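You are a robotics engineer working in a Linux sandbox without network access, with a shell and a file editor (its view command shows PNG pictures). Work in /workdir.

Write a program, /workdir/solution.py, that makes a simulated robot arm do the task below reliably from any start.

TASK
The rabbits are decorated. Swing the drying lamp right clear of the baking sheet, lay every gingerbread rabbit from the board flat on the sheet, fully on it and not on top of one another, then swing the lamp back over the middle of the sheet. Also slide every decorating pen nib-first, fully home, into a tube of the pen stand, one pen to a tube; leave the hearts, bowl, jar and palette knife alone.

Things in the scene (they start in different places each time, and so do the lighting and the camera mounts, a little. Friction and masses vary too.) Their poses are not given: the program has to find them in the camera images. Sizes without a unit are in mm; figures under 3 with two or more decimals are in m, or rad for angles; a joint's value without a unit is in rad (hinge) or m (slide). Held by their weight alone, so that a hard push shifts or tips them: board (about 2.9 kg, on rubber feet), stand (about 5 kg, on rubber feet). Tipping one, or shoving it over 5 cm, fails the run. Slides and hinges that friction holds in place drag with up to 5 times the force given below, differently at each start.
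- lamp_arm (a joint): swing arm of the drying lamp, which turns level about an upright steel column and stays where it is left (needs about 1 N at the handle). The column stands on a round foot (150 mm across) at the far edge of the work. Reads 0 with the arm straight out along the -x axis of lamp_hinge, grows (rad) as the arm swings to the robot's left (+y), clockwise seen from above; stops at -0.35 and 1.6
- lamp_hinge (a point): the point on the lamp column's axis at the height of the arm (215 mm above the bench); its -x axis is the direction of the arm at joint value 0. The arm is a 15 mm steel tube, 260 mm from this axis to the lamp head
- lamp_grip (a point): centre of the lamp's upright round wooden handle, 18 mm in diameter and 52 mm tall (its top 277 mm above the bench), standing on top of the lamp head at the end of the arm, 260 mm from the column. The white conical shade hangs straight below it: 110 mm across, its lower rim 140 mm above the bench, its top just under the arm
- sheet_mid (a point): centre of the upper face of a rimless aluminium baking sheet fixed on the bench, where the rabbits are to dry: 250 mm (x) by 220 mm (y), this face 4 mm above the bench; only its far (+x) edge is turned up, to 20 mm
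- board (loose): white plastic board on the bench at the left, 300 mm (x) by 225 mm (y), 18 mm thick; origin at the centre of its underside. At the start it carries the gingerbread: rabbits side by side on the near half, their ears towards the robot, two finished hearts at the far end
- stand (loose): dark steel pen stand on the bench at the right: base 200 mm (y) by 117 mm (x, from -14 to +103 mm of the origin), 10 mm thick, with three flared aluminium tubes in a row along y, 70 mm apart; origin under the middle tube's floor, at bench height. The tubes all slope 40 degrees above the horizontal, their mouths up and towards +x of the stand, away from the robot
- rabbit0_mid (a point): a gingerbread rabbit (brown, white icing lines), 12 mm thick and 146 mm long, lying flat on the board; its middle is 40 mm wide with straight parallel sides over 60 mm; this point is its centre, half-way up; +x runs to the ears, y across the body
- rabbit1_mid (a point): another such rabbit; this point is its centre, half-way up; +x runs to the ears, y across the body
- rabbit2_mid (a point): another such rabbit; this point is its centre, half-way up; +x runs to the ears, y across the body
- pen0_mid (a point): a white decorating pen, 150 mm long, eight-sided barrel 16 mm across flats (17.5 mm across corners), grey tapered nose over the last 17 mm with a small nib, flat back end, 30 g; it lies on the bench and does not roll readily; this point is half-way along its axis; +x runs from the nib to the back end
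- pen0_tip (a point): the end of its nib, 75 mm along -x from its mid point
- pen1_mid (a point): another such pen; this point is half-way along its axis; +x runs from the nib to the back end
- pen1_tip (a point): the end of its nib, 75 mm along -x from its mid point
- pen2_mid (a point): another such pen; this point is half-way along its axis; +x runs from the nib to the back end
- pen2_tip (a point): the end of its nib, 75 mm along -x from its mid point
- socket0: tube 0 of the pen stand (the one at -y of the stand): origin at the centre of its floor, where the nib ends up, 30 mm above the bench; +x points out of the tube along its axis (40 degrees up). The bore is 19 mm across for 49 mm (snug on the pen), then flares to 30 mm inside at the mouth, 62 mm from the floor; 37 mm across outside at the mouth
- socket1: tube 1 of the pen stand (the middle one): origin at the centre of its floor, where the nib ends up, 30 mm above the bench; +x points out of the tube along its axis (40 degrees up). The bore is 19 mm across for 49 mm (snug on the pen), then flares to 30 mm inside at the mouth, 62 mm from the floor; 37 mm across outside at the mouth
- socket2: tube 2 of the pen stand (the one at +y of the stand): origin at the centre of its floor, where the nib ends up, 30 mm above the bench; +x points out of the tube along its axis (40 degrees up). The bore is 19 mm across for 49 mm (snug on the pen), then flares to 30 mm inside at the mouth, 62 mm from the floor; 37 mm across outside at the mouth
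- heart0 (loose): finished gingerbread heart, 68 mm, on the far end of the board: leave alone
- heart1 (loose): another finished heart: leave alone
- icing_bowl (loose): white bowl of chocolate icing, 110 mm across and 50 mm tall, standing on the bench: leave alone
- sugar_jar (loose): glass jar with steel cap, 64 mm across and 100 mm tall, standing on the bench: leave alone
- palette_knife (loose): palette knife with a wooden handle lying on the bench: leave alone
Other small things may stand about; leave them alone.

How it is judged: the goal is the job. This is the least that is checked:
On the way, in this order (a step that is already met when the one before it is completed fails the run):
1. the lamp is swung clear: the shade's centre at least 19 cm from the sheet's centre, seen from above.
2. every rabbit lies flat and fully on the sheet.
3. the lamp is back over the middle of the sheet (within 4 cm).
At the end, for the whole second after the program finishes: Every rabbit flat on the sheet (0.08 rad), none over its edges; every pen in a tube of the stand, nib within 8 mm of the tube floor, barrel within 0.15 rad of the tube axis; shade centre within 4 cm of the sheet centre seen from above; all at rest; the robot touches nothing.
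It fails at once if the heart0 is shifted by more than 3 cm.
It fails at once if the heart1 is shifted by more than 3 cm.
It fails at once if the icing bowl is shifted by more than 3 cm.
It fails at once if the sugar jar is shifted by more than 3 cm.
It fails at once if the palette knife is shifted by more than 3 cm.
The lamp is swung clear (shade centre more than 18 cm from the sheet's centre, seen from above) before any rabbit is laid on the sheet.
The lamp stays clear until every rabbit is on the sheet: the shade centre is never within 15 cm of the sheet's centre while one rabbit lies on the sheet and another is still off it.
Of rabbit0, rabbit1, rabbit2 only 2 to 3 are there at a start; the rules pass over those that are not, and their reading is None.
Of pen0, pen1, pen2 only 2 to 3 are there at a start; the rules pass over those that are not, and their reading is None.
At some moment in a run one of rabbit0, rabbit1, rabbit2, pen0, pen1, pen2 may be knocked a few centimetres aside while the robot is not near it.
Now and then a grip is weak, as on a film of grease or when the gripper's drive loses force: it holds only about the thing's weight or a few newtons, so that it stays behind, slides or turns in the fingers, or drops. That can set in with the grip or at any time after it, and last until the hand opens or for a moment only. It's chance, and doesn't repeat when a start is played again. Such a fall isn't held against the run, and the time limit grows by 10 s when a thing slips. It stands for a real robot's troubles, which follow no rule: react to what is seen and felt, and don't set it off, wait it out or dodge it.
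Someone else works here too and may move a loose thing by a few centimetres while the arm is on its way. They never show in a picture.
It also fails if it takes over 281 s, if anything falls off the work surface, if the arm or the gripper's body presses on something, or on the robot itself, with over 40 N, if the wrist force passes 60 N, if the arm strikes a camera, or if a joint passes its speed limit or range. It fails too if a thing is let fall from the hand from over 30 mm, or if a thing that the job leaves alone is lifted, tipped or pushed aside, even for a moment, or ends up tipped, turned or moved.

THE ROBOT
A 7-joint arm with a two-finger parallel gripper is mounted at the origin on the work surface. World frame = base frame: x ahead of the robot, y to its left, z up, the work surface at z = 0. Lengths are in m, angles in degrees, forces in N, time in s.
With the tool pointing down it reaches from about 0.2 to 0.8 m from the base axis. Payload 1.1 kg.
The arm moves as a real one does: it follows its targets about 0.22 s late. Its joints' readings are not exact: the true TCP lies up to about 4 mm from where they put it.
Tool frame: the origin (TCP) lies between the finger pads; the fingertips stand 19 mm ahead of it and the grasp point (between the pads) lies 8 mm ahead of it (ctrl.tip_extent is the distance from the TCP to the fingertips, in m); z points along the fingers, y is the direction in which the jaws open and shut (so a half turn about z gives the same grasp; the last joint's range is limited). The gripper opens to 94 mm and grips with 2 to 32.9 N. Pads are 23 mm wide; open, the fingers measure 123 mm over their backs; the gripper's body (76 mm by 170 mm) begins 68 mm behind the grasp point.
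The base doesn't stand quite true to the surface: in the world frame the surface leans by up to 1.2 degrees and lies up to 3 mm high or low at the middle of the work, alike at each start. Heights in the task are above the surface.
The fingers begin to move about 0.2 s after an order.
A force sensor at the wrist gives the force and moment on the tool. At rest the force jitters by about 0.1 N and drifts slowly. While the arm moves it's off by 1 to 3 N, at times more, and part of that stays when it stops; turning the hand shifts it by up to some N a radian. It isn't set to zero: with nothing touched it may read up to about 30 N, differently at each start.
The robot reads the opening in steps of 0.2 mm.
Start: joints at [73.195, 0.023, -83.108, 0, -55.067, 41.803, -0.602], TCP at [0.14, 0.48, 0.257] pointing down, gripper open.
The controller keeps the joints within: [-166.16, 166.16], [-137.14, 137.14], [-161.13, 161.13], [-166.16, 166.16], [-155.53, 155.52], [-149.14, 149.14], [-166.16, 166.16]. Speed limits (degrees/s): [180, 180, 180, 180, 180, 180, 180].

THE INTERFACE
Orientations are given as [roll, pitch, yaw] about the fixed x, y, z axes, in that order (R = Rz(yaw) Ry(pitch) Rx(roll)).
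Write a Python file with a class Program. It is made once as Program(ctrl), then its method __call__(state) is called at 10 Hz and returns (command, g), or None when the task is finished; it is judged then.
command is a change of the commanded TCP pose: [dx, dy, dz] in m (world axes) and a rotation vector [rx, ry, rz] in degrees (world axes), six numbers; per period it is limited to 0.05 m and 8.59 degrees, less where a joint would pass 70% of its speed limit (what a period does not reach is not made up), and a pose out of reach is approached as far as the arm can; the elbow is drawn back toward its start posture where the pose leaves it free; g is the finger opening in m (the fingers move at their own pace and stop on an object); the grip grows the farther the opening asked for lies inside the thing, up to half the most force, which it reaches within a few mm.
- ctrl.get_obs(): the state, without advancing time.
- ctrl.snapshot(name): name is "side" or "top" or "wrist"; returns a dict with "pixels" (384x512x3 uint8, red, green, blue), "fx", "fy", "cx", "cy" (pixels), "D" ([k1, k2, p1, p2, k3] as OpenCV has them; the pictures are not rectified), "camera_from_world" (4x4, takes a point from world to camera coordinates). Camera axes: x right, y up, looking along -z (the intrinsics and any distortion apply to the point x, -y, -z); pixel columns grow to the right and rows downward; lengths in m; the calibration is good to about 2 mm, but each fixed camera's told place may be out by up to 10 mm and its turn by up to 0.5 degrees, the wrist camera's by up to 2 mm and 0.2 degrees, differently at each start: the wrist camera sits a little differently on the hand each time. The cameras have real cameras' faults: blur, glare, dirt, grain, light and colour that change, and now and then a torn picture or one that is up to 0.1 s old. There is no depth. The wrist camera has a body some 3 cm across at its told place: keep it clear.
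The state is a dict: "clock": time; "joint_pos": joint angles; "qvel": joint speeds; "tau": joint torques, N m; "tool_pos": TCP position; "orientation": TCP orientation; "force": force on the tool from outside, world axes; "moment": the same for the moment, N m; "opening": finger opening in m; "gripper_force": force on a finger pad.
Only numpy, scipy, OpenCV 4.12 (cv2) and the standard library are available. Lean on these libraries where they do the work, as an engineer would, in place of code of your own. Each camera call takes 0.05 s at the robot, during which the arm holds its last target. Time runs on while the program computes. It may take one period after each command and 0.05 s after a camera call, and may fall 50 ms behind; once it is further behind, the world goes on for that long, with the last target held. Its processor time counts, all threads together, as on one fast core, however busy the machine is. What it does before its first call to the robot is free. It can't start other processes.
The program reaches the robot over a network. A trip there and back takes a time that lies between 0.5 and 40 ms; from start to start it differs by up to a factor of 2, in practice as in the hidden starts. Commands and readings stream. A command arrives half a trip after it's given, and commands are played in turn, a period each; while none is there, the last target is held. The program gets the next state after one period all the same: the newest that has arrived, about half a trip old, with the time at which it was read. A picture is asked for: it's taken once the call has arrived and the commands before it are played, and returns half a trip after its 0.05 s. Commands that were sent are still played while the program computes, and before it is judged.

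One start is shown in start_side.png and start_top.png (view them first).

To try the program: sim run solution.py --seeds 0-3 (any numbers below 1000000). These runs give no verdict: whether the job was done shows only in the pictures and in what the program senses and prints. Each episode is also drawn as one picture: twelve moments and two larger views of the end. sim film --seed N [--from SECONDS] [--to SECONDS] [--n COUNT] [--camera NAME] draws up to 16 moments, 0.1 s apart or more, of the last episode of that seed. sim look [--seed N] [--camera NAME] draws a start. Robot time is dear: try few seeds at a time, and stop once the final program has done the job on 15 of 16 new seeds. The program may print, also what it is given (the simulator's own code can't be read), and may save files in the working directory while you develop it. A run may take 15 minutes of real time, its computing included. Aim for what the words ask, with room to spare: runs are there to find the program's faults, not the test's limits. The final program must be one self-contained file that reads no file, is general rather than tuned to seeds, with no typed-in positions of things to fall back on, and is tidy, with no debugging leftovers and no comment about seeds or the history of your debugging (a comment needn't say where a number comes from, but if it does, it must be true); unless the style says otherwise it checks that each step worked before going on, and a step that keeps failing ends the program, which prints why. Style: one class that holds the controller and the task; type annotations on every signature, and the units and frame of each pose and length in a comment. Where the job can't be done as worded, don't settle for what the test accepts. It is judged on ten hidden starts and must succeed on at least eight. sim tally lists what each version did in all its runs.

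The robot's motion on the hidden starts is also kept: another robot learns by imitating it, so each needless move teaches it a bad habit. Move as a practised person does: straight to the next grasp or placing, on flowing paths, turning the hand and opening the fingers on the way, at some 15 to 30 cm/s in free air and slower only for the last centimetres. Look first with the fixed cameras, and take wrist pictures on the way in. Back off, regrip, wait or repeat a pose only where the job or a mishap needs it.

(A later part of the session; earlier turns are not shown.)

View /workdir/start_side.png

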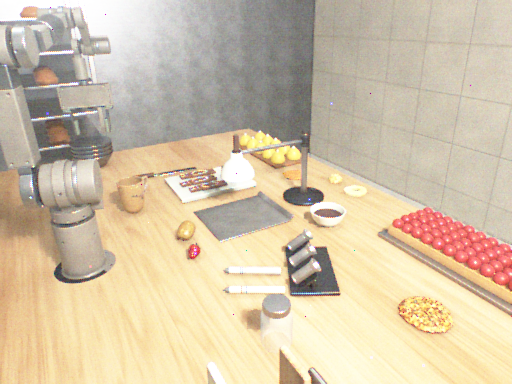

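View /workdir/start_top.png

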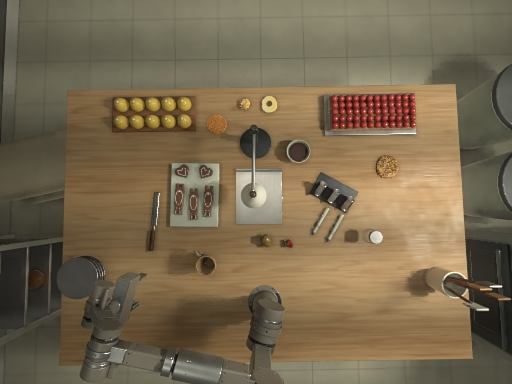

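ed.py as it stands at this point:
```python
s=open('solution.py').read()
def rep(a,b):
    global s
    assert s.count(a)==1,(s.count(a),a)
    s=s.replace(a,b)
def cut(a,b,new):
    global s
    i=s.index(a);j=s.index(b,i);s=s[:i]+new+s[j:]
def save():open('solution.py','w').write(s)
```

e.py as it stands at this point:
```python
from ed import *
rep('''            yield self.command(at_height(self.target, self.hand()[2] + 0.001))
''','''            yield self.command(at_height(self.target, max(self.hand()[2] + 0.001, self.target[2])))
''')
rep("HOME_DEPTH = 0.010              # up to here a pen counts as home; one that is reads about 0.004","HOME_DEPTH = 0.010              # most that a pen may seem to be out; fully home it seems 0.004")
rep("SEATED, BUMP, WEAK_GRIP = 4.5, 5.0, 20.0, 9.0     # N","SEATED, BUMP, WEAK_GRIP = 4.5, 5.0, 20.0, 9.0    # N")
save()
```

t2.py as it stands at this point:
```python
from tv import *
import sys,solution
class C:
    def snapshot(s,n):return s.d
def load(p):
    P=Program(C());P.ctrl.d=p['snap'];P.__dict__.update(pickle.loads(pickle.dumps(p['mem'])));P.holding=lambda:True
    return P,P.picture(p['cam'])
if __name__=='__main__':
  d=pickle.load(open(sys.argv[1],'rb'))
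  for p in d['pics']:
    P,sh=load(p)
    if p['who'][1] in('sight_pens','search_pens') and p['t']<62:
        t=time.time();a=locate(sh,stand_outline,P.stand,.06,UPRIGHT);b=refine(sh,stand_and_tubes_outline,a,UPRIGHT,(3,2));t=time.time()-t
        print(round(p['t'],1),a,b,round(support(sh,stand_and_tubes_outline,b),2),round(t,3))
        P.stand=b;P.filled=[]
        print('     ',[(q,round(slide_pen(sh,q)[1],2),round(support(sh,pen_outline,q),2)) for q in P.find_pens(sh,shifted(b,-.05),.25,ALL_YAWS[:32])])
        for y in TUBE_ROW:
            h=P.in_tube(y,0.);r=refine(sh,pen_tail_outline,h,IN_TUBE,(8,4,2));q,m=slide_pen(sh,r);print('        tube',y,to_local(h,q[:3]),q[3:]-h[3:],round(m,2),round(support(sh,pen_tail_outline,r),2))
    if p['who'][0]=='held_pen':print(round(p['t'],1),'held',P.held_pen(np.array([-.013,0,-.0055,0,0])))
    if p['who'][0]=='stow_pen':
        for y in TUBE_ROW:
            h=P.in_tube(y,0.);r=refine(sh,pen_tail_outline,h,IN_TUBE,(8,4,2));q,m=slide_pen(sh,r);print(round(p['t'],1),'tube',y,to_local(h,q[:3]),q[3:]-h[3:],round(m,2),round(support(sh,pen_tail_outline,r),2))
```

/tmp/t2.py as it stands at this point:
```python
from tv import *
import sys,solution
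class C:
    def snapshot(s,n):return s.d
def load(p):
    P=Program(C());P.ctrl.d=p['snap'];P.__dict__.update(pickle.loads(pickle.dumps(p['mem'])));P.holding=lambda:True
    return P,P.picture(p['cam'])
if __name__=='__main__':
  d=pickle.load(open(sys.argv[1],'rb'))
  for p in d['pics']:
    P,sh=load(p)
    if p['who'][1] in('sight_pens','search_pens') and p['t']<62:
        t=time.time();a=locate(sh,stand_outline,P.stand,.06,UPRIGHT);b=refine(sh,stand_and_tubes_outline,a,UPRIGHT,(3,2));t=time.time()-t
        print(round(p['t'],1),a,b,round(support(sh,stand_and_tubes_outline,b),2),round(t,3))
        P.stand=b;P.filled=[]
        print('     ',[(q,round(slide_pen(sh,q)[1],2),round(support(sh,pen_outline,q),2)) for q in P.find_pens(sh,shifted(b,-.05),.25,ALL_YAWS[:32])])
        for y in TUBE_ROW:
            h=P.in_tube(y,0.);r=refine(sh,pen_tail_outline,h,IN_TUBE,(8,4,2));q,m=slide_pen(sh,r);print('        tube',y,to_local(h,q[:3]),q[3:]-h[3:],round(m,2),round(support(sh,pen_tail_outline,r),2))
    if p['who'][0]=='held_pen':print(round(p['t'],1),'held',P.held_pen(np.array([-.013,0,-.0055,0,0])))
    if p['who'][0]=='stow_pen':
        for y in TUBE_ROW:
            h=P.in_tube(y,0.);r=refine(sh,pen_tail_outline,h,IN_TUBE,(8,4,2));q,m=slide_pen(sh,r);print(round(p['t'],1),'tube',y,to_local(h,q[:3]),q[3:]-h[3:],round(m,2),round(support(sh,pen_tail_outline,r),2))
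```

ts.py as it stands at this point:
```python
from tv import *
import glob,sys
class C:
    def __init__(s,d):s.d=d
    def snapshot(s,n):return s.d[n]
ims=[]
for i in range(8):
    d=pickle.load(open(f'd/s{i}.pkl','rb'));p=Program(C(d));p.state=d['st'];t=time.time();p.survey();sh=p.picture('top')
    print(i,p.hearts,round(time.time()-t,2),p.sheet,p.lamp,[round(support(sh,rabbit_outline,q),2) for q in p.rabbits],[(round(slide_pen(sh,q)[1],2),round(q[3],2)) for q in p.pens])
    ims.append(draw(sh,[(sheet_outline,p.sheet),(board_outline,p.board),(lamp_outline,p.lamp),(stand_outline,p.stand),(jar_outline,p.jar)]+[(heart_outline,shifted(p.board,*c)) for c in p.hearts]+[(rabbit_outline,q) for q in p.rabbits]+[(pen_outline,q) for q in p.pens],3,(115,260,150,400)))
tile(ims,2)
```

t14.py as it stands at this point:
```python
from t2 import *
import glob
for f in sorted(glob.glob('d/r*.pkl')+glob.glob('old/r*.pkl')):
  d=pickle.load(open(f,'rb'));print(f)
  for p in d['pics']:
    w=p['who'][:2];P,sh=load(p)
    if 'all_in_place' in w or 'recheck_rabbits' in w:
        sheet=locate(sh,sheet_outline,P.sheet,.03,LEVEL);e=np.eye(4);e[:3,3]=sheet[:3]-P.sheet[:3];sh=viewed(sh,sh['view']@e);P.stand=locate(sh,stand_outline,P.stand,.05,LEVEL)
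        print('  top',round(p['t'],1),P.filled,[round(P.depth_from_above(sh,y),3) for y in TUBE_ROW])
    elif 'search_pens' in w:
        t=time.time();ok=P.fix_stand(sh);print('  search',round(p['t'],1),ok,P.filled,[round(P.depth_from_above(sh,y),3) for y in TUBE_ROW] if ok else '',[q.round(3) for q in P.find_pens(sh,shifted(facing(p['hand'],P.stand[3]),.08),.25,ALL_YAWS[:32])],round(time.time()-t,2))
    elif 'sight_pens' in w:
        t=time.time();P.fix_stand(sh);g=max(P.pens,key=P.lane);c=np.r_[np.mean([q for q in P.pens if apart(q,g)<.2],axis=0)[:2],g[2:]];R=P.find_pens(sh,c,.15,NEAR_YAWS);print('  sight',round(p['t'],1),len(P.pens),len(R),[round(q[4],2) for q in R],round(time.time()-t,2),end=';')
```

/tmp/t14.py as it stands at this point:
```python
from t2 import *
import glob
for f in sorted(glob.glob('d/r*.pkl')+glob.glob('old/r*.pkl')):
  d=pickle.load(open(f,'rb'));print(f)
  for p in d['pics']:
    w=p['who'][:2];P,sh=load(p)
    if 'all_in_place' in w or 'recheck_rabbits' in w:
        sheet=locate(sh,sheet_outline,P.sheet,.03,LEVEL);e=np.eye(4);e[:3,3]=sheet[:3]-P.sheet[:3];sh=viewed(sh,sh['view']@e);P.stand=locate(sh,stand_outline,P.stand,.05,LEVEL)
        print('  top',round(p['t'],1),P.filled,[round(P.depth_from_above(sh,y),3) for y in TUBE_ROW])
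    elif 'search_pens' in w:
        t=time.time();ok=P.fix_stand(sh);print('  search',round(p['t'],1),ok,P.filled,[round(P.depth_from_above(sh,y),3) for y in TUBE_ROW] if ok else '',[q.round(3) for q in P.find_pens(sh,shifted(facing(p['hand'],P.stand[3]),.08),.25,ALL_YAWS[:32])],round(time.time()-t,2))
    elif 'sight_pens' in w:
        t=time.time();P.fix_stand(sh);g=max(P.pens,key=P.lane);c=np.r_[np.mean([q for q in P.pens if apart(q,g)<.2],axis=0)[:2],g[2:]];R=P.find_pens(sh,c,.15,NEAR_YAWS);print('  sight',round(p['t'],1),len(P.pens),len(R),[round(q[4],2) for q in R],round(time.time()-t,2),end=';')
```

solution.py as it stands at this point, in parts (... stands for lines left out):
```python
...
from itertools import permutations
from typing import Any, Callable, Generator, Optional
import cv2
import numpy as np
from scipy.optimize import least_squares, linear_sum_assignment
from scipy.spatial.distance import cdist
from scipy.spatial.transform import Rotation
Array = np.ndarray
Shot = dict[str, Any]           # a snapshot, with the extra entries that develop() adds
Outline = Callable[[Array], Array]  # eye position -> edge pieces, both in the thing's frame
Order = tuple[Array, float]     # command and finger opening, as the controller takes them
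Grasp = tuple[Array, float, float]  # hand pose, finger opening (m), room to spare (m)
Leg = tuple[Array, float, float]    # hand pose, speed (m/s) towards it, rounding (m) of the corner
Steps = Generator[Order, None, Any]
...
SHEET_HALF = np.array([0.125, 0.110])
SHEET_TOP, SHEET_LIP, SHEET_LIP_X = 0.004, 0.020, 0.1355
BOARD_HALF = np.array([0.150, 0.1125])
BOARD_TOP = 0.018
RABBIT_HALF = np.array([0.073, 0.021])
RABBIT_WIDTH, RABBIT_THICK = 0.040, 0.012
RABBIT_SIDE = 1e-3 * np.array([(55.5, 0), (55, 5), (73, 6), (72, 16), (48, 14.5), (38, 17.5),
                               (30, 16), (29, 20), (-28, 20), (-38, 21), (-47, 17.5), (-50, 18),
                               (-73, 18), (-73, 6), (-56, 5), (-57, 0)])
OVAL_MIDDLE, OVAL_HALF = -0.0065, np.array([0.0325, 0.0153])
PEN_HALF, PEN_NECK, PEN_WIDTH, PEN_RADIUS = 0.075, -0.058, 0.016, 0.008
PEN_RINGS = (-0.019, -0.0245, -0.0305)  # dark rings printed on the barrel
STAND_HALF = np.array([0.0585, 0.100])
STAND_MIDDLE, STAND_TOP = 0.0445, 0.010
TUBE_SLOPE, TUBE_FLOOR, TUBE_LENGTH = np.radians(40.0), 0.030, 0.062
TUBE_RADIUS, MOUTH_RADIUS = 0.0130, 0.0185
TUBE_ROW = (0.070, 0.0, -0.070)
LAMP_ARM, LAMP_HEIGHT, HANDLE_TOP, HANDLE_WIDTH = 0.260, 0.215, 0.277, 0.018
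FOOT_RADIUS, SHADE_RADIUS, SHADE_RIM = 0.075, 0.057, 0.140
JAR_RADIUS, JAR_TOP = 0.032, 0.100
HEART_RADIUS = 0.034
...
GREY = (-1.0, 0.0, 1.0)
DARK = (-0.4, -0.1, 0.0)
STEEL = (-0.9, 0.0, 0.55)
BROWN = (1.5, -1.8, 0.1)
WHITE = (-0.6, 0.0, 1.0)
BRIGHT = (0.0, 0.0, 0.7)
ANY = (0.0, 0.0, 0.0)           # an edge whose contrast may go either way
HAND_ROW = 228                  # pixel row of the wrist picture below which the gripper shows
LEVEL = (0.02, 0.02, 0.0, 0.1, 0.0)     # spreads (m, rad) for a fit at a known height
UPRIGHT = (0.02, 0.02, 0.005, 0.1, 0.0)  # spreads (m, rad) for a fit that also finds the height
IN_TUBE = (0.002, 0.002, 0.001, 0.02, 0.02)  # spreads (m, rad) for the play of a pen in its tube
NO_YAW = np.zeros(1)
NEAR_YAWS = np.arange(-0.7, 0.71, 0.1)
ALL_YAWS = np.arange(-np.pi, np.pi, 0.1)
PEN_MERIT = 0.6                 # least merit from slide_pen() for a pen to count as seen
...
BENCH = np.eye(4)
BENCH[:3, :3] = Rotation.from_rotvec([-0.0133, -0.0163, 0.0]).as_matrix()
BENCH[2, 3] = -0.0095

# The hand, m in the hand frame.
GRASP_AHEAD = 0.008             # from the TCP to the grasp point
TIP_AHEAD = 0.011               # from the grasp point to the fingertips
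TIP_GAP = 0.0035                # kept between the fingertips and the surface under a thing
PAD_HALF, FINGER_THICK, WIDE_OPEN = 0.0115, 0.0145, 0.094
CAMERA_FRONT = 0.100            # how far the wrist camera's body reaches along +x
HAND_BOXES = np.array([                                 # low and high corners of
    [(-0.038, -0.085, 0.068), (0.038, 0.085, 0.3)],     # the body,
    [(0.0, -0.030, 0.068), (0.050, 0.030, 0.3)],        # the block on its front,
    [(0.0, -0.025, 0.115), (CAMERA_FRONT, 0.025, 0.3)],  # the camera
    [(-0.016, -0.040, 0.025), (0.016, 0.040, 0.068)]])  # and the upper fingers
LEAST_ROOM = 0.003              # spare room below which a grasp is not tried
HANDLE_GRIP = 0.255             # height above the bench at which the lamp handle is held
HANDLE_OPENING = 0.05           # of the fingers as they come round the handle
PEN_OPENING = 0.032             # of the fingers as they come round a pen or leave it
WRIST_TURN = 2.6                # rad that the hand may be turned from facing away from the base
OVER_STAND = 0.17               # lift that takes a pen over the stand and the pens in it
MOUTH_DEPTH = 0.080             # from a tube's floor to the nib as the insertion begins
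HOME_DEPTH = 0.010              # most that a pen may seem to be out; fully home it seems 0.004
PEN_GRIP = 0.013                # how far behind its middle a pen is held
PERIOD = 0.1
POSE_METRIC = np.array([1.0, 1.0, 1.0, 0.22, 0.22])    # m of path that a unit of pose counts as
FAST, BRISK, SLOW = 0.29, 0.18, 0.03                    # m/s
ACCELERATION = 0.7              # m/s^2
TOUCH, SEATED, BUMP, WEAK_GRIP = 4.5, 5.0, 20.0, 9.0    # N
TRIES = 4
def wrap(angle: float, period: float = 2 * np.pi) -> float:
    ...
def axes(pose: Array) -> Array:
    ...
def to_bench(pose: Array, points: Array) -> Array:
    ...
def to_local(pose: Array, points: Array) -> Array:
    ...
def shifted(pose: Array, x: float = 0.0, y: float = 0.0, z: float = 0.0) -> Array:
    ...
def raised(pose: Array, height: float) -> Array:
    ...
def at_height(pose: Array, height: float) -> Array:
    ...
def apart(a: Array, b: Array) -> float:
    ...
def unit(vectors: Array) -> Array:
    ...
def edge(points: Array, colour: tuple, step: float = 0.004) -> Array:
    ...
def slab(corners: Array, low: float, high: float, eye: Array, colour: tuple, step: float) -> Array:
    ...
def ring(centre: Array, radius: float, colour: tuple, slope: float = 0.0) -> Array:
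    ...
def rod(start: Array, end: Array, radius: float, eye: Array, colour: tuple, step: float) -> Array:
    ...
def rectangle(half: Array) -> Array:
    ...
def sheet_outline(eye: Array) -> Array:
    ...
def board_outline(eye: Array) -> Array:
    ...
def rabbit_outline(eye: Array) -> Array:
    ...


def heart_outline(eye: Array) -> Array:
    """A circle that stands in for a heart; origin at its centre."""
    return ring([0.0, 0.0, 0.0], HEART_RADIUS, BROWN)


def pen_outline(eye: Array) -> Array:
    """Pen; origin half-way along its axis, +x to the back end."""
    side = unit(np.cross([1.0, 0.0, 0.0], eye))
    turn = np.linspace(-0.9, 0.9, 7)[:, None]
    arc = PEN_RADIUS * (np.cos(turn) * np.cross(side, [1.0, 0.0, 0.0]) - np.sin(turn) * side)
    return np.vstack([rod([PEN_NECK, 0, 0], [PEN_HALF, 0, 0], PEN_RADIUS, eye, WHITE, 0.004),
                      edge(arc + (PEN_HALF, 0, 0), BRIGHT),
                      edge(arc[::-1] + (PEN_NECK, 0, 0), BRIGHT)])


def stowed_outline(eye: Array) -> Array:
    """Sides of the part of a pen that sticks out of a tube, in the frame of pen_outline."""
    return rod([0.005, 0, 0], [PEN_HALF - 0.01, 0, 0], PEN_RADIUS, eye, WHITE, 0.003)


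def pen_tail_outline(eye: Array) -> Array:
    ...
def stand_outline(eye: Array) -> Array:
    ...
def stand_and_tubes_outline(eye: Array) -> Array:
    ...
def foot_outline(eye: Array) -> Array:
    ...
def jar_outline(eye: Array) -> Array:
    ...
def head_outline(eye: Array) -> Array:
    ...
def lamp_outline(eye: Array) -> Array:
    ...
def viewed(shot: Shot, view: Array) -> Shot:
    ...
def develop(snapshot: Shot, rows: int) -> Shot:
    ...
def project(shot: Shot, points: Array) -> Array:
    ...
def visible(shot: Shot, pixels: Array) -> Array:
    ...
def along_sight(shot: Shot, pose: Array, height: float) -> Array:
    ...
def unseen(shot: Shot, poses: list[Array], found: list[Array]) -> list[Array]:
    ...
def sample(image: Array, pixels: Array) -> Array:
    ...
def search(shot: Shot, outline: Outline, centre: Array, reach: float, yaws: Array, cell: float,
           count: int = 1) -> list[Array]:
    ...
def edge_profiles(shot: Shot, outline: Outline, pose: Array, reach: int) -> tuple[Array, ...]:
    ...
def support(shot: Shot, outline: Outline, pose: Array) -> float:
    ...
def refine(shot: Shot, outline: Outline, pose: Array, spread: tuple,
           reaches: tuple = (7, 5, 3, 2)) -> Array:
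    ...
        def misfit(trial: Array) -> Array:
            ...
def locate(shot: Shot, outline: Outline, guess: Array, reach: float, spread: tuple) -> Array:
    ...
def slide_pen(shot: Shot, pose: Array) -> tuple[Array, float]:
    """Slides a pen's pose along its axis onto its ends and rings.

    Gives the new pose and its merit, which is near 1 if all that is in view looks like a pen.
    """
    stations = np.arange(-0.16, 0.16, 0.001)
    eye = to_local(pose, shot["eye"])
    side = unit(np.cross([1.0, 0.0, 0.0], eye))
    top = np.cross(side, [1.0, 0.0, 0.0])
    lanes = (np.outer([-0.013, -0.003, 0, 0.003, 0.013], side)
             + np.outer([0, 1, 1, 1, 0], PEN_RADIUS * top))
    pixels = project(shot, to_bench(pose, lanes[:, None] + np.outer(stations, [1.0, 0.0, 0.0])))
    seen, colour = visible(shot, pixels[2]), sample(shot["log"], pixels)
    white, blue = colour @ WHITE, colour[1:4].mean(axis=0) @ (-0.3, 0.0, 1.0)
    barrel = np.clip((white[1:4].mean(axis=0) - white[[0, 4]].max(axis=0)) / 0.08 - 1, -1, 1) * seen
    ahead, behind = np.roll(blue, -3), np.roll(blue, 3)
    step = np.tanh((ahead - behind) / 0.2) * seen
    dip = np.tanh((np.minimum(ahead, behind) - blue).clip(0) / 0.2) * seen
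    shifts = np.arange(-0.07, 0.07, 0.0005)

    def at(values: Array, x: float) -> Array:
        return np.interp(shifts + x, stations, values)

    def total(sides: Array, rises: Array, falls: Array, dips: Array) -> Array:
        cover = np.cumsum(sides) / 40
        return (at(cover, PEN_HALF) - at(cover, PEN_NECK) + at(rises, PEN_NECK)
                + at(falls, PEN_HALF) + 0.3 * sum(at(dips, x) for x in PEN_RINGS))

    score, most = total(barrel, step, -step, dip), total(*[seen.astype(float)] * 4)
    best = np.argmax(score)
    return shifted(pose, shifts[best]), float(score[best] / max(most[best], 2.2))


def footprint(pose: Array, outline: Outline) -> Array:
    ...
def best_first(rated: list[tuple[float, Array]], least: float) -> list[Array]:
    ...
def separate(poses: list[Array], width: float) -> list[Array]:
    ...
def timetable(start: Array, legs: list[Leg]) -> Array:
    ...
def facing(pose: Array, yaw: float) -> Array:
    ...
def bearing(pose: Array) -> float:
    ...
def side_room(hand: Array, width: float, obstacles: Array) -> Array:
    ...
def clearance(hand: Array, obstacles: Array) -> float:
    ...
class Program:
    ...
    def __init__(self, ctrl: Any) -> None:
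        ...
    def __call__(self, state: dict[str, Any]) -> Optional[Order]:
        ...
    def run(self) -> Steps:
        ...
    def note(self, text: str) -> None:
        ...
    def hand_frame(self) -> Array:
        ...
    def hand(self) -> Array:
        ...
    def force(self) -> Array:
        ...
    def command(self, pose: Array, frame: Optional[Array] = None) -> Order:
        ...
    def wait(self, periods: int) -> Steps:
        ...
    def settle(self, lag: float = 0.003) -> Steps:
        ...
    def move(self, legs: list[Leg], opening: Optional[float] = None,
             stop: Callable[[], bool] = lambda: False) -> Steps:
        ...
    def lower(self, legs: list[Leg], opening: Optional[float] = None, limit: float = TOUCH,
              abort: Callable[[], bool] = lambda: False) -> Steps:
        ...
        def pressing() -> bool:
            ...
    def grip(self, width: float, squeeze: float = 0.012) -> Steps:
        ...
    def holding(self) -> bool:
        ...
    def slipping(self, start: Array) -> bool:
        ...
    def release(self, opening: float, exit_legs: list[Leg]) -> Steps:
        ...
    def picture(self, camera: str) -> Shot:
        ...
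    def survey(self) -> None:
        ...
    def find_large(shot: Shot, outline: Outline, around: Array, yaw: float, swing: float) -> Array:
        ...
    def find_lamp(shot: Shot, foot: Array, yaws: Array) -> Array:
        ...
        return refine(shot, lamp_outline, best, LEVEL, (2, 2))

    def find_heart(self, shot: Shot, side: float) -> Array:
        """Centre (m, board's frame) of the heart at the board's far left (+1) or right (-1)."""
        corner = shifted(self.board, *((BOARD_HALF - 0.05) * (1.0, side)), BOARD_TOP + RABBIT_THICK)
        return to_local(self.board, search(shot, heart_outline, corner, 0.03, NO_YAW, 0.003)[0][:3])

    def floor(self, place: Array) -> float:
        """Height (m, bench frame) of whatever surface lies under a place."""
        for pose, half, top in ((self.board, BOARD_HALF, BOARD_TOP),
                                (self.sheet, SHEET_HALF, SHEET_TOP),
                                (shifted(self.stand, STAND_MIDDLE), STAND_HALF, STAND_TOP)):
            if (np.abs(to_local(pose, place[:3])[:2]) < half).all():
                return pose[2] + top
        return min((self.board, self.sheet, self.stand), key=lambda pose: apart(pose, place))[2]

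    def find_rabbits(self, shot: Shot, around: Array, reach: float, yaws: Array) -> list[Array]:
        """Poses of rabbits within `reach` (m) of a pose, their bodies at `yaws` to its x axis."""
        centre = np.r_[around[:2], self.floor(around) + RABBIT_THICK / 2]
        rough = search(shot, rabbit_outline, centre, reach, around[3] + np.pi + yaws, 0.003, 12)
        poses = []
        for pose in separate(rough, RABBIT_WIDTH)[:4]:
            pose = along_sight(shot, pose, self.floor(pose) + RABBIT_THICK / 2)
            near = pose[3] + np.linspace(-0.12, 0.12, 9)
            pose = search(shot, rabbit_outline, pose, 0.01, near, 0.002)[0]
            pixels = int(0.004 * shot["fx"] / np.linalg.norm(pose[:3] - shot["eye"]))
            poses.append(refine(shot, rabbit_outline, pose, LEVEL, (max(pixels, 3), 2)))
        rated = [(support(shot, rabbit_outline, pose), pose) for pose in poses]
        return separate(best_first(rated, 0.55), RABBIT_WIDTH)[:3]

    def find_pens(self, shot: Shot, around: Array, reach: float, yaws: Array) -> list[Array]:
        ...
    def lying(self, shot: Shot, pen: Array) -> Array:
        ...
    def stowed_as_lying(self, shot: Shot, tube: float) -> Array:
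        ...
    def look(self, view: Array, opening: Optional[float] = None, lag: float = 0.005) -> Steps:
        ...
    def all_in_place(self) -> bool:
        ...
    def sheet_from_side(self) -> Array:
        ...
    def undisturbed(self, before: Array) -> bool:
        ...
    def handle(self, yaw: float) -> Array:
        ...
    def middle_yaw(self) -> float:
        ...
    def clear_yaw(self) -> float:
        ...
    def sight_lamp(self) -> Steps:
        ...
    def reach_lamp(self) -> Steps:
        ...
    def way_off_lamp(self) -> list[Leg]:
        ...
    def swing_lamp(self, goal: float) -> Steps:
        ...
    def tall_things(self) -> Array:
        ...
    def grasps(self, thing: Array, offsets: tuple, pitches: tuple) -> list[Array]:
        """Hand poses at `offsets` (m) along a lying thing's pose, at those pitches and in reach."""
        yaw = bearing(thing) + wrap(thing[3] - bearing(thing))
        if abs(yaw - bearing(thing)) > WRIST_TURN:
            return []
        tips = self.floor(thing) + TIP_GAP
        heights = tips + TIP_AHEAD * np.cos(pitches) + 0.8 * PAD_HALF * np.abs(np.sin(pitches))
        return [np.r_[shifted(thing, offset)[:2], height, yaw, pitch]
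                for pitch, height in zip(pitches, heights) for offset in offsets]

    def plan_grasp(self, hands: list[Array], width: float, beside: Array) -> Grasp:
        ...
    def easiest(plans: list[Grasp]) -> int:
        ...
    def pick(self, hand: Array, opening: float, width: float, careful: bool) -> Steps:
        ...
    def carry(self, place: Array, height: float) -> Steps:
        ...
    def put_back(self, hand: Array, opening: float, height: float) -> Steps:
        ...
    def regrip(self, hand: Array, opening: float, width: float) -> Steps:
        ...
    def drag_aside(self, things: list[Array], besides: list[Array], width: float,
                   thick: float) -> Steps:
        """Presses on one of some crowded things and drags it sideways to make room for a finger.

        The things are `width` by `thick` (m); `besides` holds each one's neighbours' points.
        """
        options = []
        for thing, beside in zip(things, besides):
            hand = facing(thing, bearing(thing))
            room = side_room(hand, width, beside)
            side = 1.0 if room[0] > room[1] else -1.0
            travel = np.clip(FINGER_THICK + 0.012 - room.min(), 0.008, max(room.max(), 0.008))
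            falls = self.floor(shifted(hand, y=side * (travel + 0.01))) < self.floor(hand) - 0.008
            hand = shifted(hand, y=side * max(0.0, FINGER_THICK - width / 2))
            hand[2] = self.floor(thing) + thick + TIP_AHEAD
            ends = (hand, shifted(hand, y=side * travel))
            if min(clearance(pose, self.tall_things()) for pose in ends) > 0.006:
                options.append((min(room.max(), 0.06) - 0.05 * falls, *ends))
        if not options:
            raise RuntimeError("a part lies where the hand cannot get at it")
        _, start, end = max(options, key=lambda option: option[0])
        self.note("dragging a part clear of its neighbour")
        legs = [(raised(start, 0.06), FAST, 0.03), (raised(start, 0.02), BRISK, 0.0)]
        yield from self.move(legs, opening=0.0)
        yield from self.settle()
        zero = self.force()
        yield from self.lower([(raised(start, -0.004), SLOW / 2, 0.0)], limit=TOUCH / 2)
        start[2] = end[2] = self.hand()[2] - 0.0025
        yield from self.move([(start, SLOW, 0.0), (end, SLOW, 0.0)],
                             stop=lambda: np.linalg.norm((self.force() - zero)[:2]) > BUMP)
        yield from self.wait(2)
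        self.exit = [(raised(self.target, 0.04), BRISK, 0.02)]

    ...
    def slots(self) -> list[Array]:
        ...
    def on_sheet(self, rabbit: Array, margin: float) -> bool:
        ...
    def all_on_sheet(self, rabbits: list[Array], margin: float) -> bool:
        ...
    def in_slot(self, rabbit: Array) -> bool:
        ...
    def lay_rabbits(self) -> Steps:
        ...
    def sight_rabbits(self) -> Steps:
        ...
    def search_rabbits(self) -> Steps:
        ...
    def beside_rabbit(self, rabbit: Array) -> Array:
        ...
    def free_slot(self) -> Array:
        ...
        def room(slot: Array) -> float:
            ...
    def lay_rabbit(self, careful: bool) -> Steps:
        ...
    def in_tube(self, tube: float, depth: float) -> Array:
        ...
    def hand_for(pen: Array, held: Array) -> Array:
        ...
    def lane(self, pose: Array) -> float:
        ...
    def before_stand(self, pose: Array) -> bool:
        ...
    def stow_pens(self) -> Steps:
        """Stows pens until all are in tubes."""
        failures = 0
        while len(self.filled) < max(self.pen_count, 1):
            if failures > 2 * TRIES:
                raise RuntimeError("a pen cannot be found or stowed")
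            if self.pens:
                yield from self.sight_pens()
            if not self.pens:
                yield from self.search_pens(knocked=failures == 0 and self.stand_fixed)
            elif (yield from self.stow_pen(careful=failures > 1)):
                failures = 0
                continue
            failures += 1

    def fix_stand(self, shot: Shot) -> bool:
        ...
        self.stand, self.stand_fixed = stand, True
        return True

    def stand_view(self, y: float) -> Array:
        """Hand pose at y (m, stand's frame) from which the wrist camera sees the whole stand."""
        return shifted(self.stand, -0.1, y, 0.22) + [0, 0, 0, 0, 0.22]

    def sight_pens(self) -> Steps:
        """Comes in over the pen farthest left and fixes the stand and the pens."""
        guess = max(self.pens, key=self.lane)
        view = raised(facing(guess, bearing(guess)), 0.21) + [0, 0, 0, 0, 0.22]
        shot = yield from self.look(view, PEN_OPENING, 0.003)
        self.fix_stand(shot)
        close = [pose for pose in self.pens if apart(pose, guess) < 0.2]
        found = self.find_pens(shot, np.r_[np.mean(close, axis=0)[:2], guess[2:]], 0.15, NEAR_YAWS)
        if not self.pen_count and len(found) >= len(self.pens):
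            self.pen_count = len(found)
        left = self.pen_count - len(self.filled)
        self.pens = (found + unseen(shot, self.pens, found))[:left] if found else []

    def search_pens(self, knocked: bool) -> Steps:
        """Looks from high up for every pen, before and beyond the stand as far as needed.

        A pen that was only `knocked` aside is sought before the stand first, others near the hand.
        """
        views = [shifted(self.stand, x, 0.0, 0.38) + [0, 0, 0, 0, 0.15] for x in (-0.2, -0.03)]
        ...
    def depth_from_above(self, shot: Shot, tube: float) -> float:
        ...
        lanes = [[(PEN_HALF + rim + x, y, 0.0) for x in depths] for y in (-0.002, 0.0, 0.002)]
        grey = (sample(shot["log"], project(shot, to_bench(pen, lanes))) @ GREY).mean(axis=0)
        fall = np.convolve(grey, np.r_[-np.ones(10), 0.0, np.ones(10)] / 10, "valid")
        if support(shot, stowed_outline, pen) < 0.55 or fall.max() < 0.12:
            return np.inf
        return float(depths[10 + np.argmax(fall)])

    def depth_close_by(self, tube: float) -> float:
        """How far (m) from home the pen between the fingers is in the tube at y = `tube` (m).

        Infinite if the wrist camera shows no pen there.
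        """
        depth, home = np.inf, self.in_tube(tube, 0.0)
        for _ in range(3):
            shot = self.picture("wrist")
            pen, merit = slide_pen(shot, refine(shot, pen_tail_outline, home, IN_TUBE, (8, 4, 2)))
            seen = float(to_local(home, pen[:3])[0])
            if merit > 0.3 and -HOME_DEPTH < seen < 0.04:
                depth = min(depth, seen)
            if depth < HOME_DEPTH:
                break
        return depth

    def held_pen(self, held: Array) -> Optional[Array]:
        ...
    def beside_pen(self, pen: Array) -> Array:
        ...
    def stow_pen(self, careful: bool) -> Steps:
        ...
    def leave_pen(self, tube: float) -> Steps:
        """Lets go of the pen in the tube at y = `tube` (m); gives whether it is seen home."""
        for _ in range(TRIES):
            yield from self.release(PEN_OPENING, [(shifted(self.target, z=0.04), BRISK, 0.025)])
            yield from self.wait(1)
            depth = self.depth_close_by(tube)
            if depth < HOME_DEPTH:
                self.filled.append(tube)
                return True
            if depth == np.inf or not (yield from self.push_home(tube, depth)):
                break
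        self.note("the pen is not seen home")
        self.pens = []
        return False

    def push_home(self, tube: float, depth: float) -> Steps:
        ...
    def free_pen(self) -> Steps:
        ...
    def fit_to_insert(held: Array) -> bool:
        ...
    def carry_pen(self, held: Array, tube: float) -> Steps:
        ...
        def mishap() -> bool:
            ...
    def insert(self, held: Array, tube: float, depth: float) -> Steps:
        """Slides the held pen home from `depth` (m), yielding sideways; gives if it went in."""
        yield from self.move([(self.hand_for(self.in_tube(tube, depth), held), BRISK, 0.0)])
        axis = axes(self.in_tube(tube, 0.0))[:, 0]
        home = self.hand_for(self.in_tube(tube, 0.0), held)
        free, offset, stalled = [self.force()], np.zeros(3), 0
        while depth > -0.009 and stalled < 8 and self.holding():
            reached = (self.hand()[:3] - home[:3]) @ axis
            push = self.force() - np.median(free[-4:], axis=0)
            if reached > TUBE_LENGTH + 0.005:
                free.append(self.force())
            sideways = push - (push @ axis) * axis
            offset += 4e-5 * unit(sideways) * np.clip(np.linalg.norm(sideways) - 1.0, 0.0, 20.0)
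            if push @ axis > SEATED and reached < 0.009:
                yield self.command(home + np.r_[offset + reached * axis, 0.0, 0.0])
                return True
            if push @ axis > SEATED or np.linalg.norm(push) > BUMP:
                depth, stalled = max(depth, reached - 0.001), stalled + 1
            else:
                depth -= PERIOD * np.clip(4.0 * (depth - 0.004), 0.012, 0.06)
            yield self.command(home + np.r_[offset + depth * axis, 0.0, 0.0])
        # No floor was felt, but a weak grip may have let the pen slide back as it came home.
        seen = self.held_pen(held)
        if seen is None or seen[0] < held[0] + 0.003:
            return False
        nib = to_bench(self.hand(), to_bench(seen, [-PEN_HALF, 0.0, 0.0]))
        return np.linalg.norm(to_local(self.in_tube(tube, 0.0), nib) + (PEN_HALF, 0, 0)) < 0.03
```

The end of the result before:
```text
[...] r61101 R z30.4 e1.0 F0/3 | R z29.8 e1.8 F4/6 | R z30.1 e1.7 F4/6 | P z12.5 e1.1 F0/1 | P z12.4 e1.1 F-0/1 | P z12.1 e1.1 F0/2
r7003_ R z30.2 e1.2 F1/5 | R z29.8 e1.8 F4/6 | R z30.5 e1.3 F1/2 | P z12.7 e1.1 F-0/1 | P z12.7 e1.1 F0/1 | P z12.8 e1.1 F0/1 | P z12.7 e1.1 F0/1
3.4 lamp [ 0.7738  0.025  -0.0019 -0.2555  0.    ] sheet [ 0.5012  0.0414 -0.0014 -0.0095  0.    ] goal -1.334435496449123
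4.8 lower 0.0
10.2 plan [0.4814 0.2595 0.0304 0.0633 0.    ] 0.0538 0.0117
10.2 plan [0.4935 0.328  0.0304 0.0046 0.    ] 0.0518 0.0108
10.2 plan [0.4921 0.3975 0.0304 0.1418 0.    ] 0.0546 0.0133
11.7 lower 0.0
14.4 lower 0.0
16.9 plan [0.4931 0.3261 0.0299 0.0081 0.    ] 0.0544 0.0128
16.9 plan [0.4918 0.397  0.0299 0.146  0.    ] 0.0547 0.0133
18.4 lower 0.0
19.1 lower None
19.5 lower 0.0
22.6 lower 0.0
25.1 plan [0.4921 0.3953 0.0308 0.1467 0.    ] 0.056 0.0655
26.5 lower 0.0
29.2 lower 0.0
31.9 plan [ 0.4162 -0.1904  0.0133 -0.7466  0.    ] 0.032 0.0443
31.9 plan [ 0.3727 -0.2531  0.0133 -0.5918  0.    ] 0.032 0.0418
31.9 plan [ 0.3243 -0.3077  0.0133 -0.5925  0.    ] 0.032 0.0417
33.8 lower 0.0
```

```bash
cd /workdir && cp solution.py final2.py && cat > e.py <<'E'
from ed import *
cut('    def floor(self','    def find_rabbits(','''    def platform(self, place: Array) -> float:
        """Height (m) above the bench of the board, sheet or stand's base under a place, if any."""
        for pose, half, top in ((self.board, BOARD_HALF, BOARD_TOP),
                                (self.sheet, SHEET_HALF, SHEET_TOP),
                                (shifted(self.stand, STAND_MIDDLE), STAND_HALF, STAND_TOP)):
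            if (np.abs(to_local(pose, place[:3])[:2]) < half).all():
                return top
        return 0.0

    def floor(self, place: Array) -> float:
        """Height (m, bench frame) at which the wrist camera sees the surface under a place."""
        nearest = min((self.board, self.sheet, self.stand), key=lambda pose: apart(pose, place))
        return nearest[2] + self.platform(place)

''')
rep("tips = self.floor(thing) + TIP_GAP","tips = self.platform(thing) + TIP_GAP")
rep("falls = self.floor(shifted(hand, y=side * (travel + 0.01))) < self.floor(hand) - 0.008","beyond = shifted(hand, y=side * (travel + 0.01))\n            falls = self.platform(beyond) < self.platform(hand) - 0.008")
rep("TIP_GAP = 0.0035                # kept between the fingertips and the surface under a thing","TIP_GAP = 0.0035                # commanded between the fingertips and the surface under a thing")
rep('''    ahead, behind = np.roll(blue, -3), np.roll(blue, 3)
    step = np.tanh((ahead - behind) / 0.2) * seen
''','''    ahead, behind = np.roll(blue, -3), np.roll(blue, 3)
    neck = np.tanh((ahead - behind) / 0.2) * seen
    grey = colour[1:4].mean(axis=0) @ (-0.8, 0.0, 1.0)
    end = np.tanh(np.convolve(grey, np.r_[-np.ones(4), 0.0, np.ones(4)] / 4, "same") / 0.2) * seen
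''')
rep("total(barrel, step, -step, dip)","total(barrel, neck, end, dip)")
rep("if push @ axis > SEATED and reached < 0.009:","if push @ axis > SEATED and reached < 0.013:")
save()
E
python3 e.py; cat > t18.py <<'E'
from t2 import *
import glob,final2
A=[];B=[];C=[];D=[]
for f in sorted(glob.glob('d/r*.pkl')):
  d=pickle.load(open(f,'rb'))
  for p in d['pics']:
    if p['who'][0]=='held_pen' and p['items']:
      P,sh=load(p);h=np.array([-.013,0,-.0075,0,0]);n=P.held_pen(h);A.append((p['items'][0][1][0],n[0] if n is not None else np.nan))
    if p['who'][0] in('seated','depth_close_by'):
      P,sh=load(p);t=min(TUBE_ROW,key=lambda y:abs(y-P.lane(p['hand'])));home=P.in_tube(t,0.);r=refine(sh,pen_tail_outline,home,IN_TUBE,(8,4,2))
      a,m=final2.slide_pen(sh,r);b,n=slide_pen(sh,r);B.append((to_local(home,a[:3])[0],to_local(home,b[:3])[0],n))
    if 'sight_pens' in p['who'][:2] or 'search_pens' in p['who'][:2]:
      P,sh=load(p)
      for o,q,_ in p['items']:
        if o=='pen_outline':a,m=slide_pen(sh,q);bk=slide_pen(sh,q+[0,0,0,np.pi,0])[1];C.append((to_local(q,a[:3])[0],m,m-bk,final2.slide_pen(sh,q)[1]-final2.slide_pen(sh,q+[0,0,0,np.pi,0])[1]))
for n,X in zip('ABC',(A,B,C)):
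  X=np.array(X);print(n,len(X),np.isnan(X).sum());print(np.nanpercentile(X,[0,5,25,50,75,95,100],axis=0).T)
E
python3 t18.py; python3 ts.py | sed 's/np.float64//g' | rev | cut -d'[' -f1 | rev; python3 t14.py | sed 's/np.float64//g;s/array//g' | grep -oE 'sight [0-9.]+ [0-9] [0-9]|search.*' | awk '/search/ || $3!=$4' | cut -c1-190
```

```text
A 101 0
[[-0.0202 -0.0132 -0.0121 -0.0112 -0.0111 -0.008  -0.004 ]
 [-0.021  -0.013  -0.012  -0.011  -0.011  -0.01   -0.004 ]]
B 46 0
[[0.0003 0.0015 0.003  0.0034 0.005  0.0061 0.0147]
 [0.0013 0.0019 0.0031 0.0033 0.0038 0.005  0.0147]
 [0.7487 0.8112 0.9564 0.9771 0.9879 0.9946 0.9956]]
C 123 0
[[-0.001   0.      0.0003  0.001   0.0015  0.002   0.002 ]
 [ 0.7538  0.9122  0.9332  0.9518  0.9717  0.9939  0.9967]
 [-0.2364  0.1262  0.1449  0.1693  0.2018  0.2318  0.2591]
 [-0.2443  0.0827  0.1473  0.1756  0.215   0.2422  0.3408]]
sight 43.0 2 1
search 52.4 True [0.07, -0.07] [0.004, inf, 0.004] [] 0.27
search 54.0 False [0.07, -0.07]  [([ 0.301, -0.191,  0.008, -0.813,  0.   ])] 0.26
search 50.0 False []  [([ 0.384, -0.178,  0.008, -0.424,  0.   ]), ([ 0.35 , -0.242,  0.008, -0.666,  0.   ]), ([ 0.305, -0.307,  0.008, -0.384,  0.   ])] 0.34
search 57.4 True [] [inf, inf, inf] [([ 0.41 , -0.145,  0.009, -0.301,  0.   ]), ([ 0.306, -0.306,  0.009, -0.387,  0.   ]), ([ 0.351, -0.241,  0.009, -0.663,  0.   ])] 0.36
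search 59.0 False []  [([ 0.41 , -0.145,  0.009, -0.304,  0.   ]), ([ 0.35 , -0.242,  0.009, -0.665,  0.   ]), ([ 0.305, -0.307,  0.009, -0.385,  0.   ])] 0.36
sight 60.8 3 2
sight 70.5 1 2
search 77.8 True [0.07] [0.002, inf, inf] [([ 0.306, -0.306,  0.009, -0.386,  0.   ]), ([ 0.569, -0.359,  0.015, -0.542, -0.08 ])] 0.3
search 51.8 True [] [inf, inf, inf] [([ 0.351, -0.241,  0.009, -0.665,  0.   ]), ([ 0.412, -0.136,  0.009, -0.317,  0.   ]), ([ 0.306, -0.306,  0.009, -0.383,  0.   ])] 0.26
sight 53.6 3 2
search 70.7 True [0.07] [0.002, inf, inf] [([ 0.306, -0.306,  0.009, -0.384,  0.   ]), ([ 0.564, -0.356,  0.015, -0.532, -0.08 ])] 0.28
sight 72.6 2 1
search 40.9 True [] [0.004, inf, inf] [([ 0.356, -0.269,  0.008, -0.525,  0.   ]), ([ 0.546, -0.282,  0.018, -0.457,  0.   ])] 0.27
search 45.9 True [] [0.004, inf, inf] [([ 0.356, -0.269,  0.008, -0.525,  0.   ])] 0.44
search 50.9 True [] [0.004, inf, inf] [([ 0.356, -0.269,  0.008, -0.523,  0.   ])] 0.34
search 55.9 True [] [0.004, inf, inf] [([ 0.356, -0.269,  0.008, -0.522,  0.   ])] 0.4
search 68.0 True [0.0, -0.07] [0.004, 0.004, 0.003] [([ 0.564, -0.257,  0.018, -0.429,  0.   ])] 0.45
search 60.4 True [] [inf, inf, inf] [([ 0.668, -0.342,  0.007, -0.522,  0.   ])] 0.4
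search 62.0 False []  [([ 0.299, -0.3  ,  0.007, -0.339,  0.   ])] 0.4
sight 64.7 2 1
search 82.3 True [0.07] [0.004, inf, inf] [([ 0.468, -0.484,  0.007, -0.274,  0.   ])] 0.46
search 56.7 True [] [inf, inf, inf] [([ 0.333, -0.339,  0.008, -0.318,  0.   ]), ([ 0.362, -0.268,  0.008, -0.464,  0.   ]), ([ 0.658, -0.326,  0.008, -0.444,  0.   ])] 0.44
search 58.3 False []  [([ 0.362, -0.269,  0.008, -0.467,  0.   ]), ([ 0.333, -0.339,  0.008, -0.319,  0.   ])] 0.37
sight 60.8 3 1
search 72.3 False [0.07]  [([ 0.362, -0.269,  0.008, -0.469,  0.   ]), ([ 0.333, -0.339,  0.008, -0.32 ,  0.   ])] 0.4
search 81.4 True [0.07] [0.004, inf, inf] [([ 0.333, -0.339,  0.008, -0.32 ,  0.   ]), ([ 0.592, -0.372,  0.015, -0.468, -0.08 ])] 0.45
sight 36.4 3 2
search 55.4 True [0.0, -0.07] [inf, 0.004, 0.004] [] 0.39
sight 57.5 3 0
search 59.4 True [] [inf, 0.004, 0.003] [([ 0.381, -0.121,  0.009, -0.513,  0.03 ])] 0.39
sight 61.5 3 1
search 63.4 True [] [inf, 0.003, 0.004] [([ 0.382, -0.121,  0.01 , -0.525,  0.04 ])] 0.42
sight 65.5 2 0
search 67.4 True [0.0] [inf, 0.004, 0.004] [([ 0.381, -0.121,  0.009, -0.511,  0.02 ])] 0.38
sight 69.6 3 0
search 71.5 True [] [inf, 0.004, 0.003] [([ 0.382, -0.121,  0.011, -0.527,  0.05 ])] 0.29
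sight 73.7 3 0
search 75.5 True [] [inf, 0.004, 0.003] [([ 0.382, -0.121,  0.01 , -0.527,  0.04 ])] 0.29
sight 80.6 2 1
sight 80.6 2 1
sight 83.6 2 1
bash: rev: command not found
bash: rev: command not found
```

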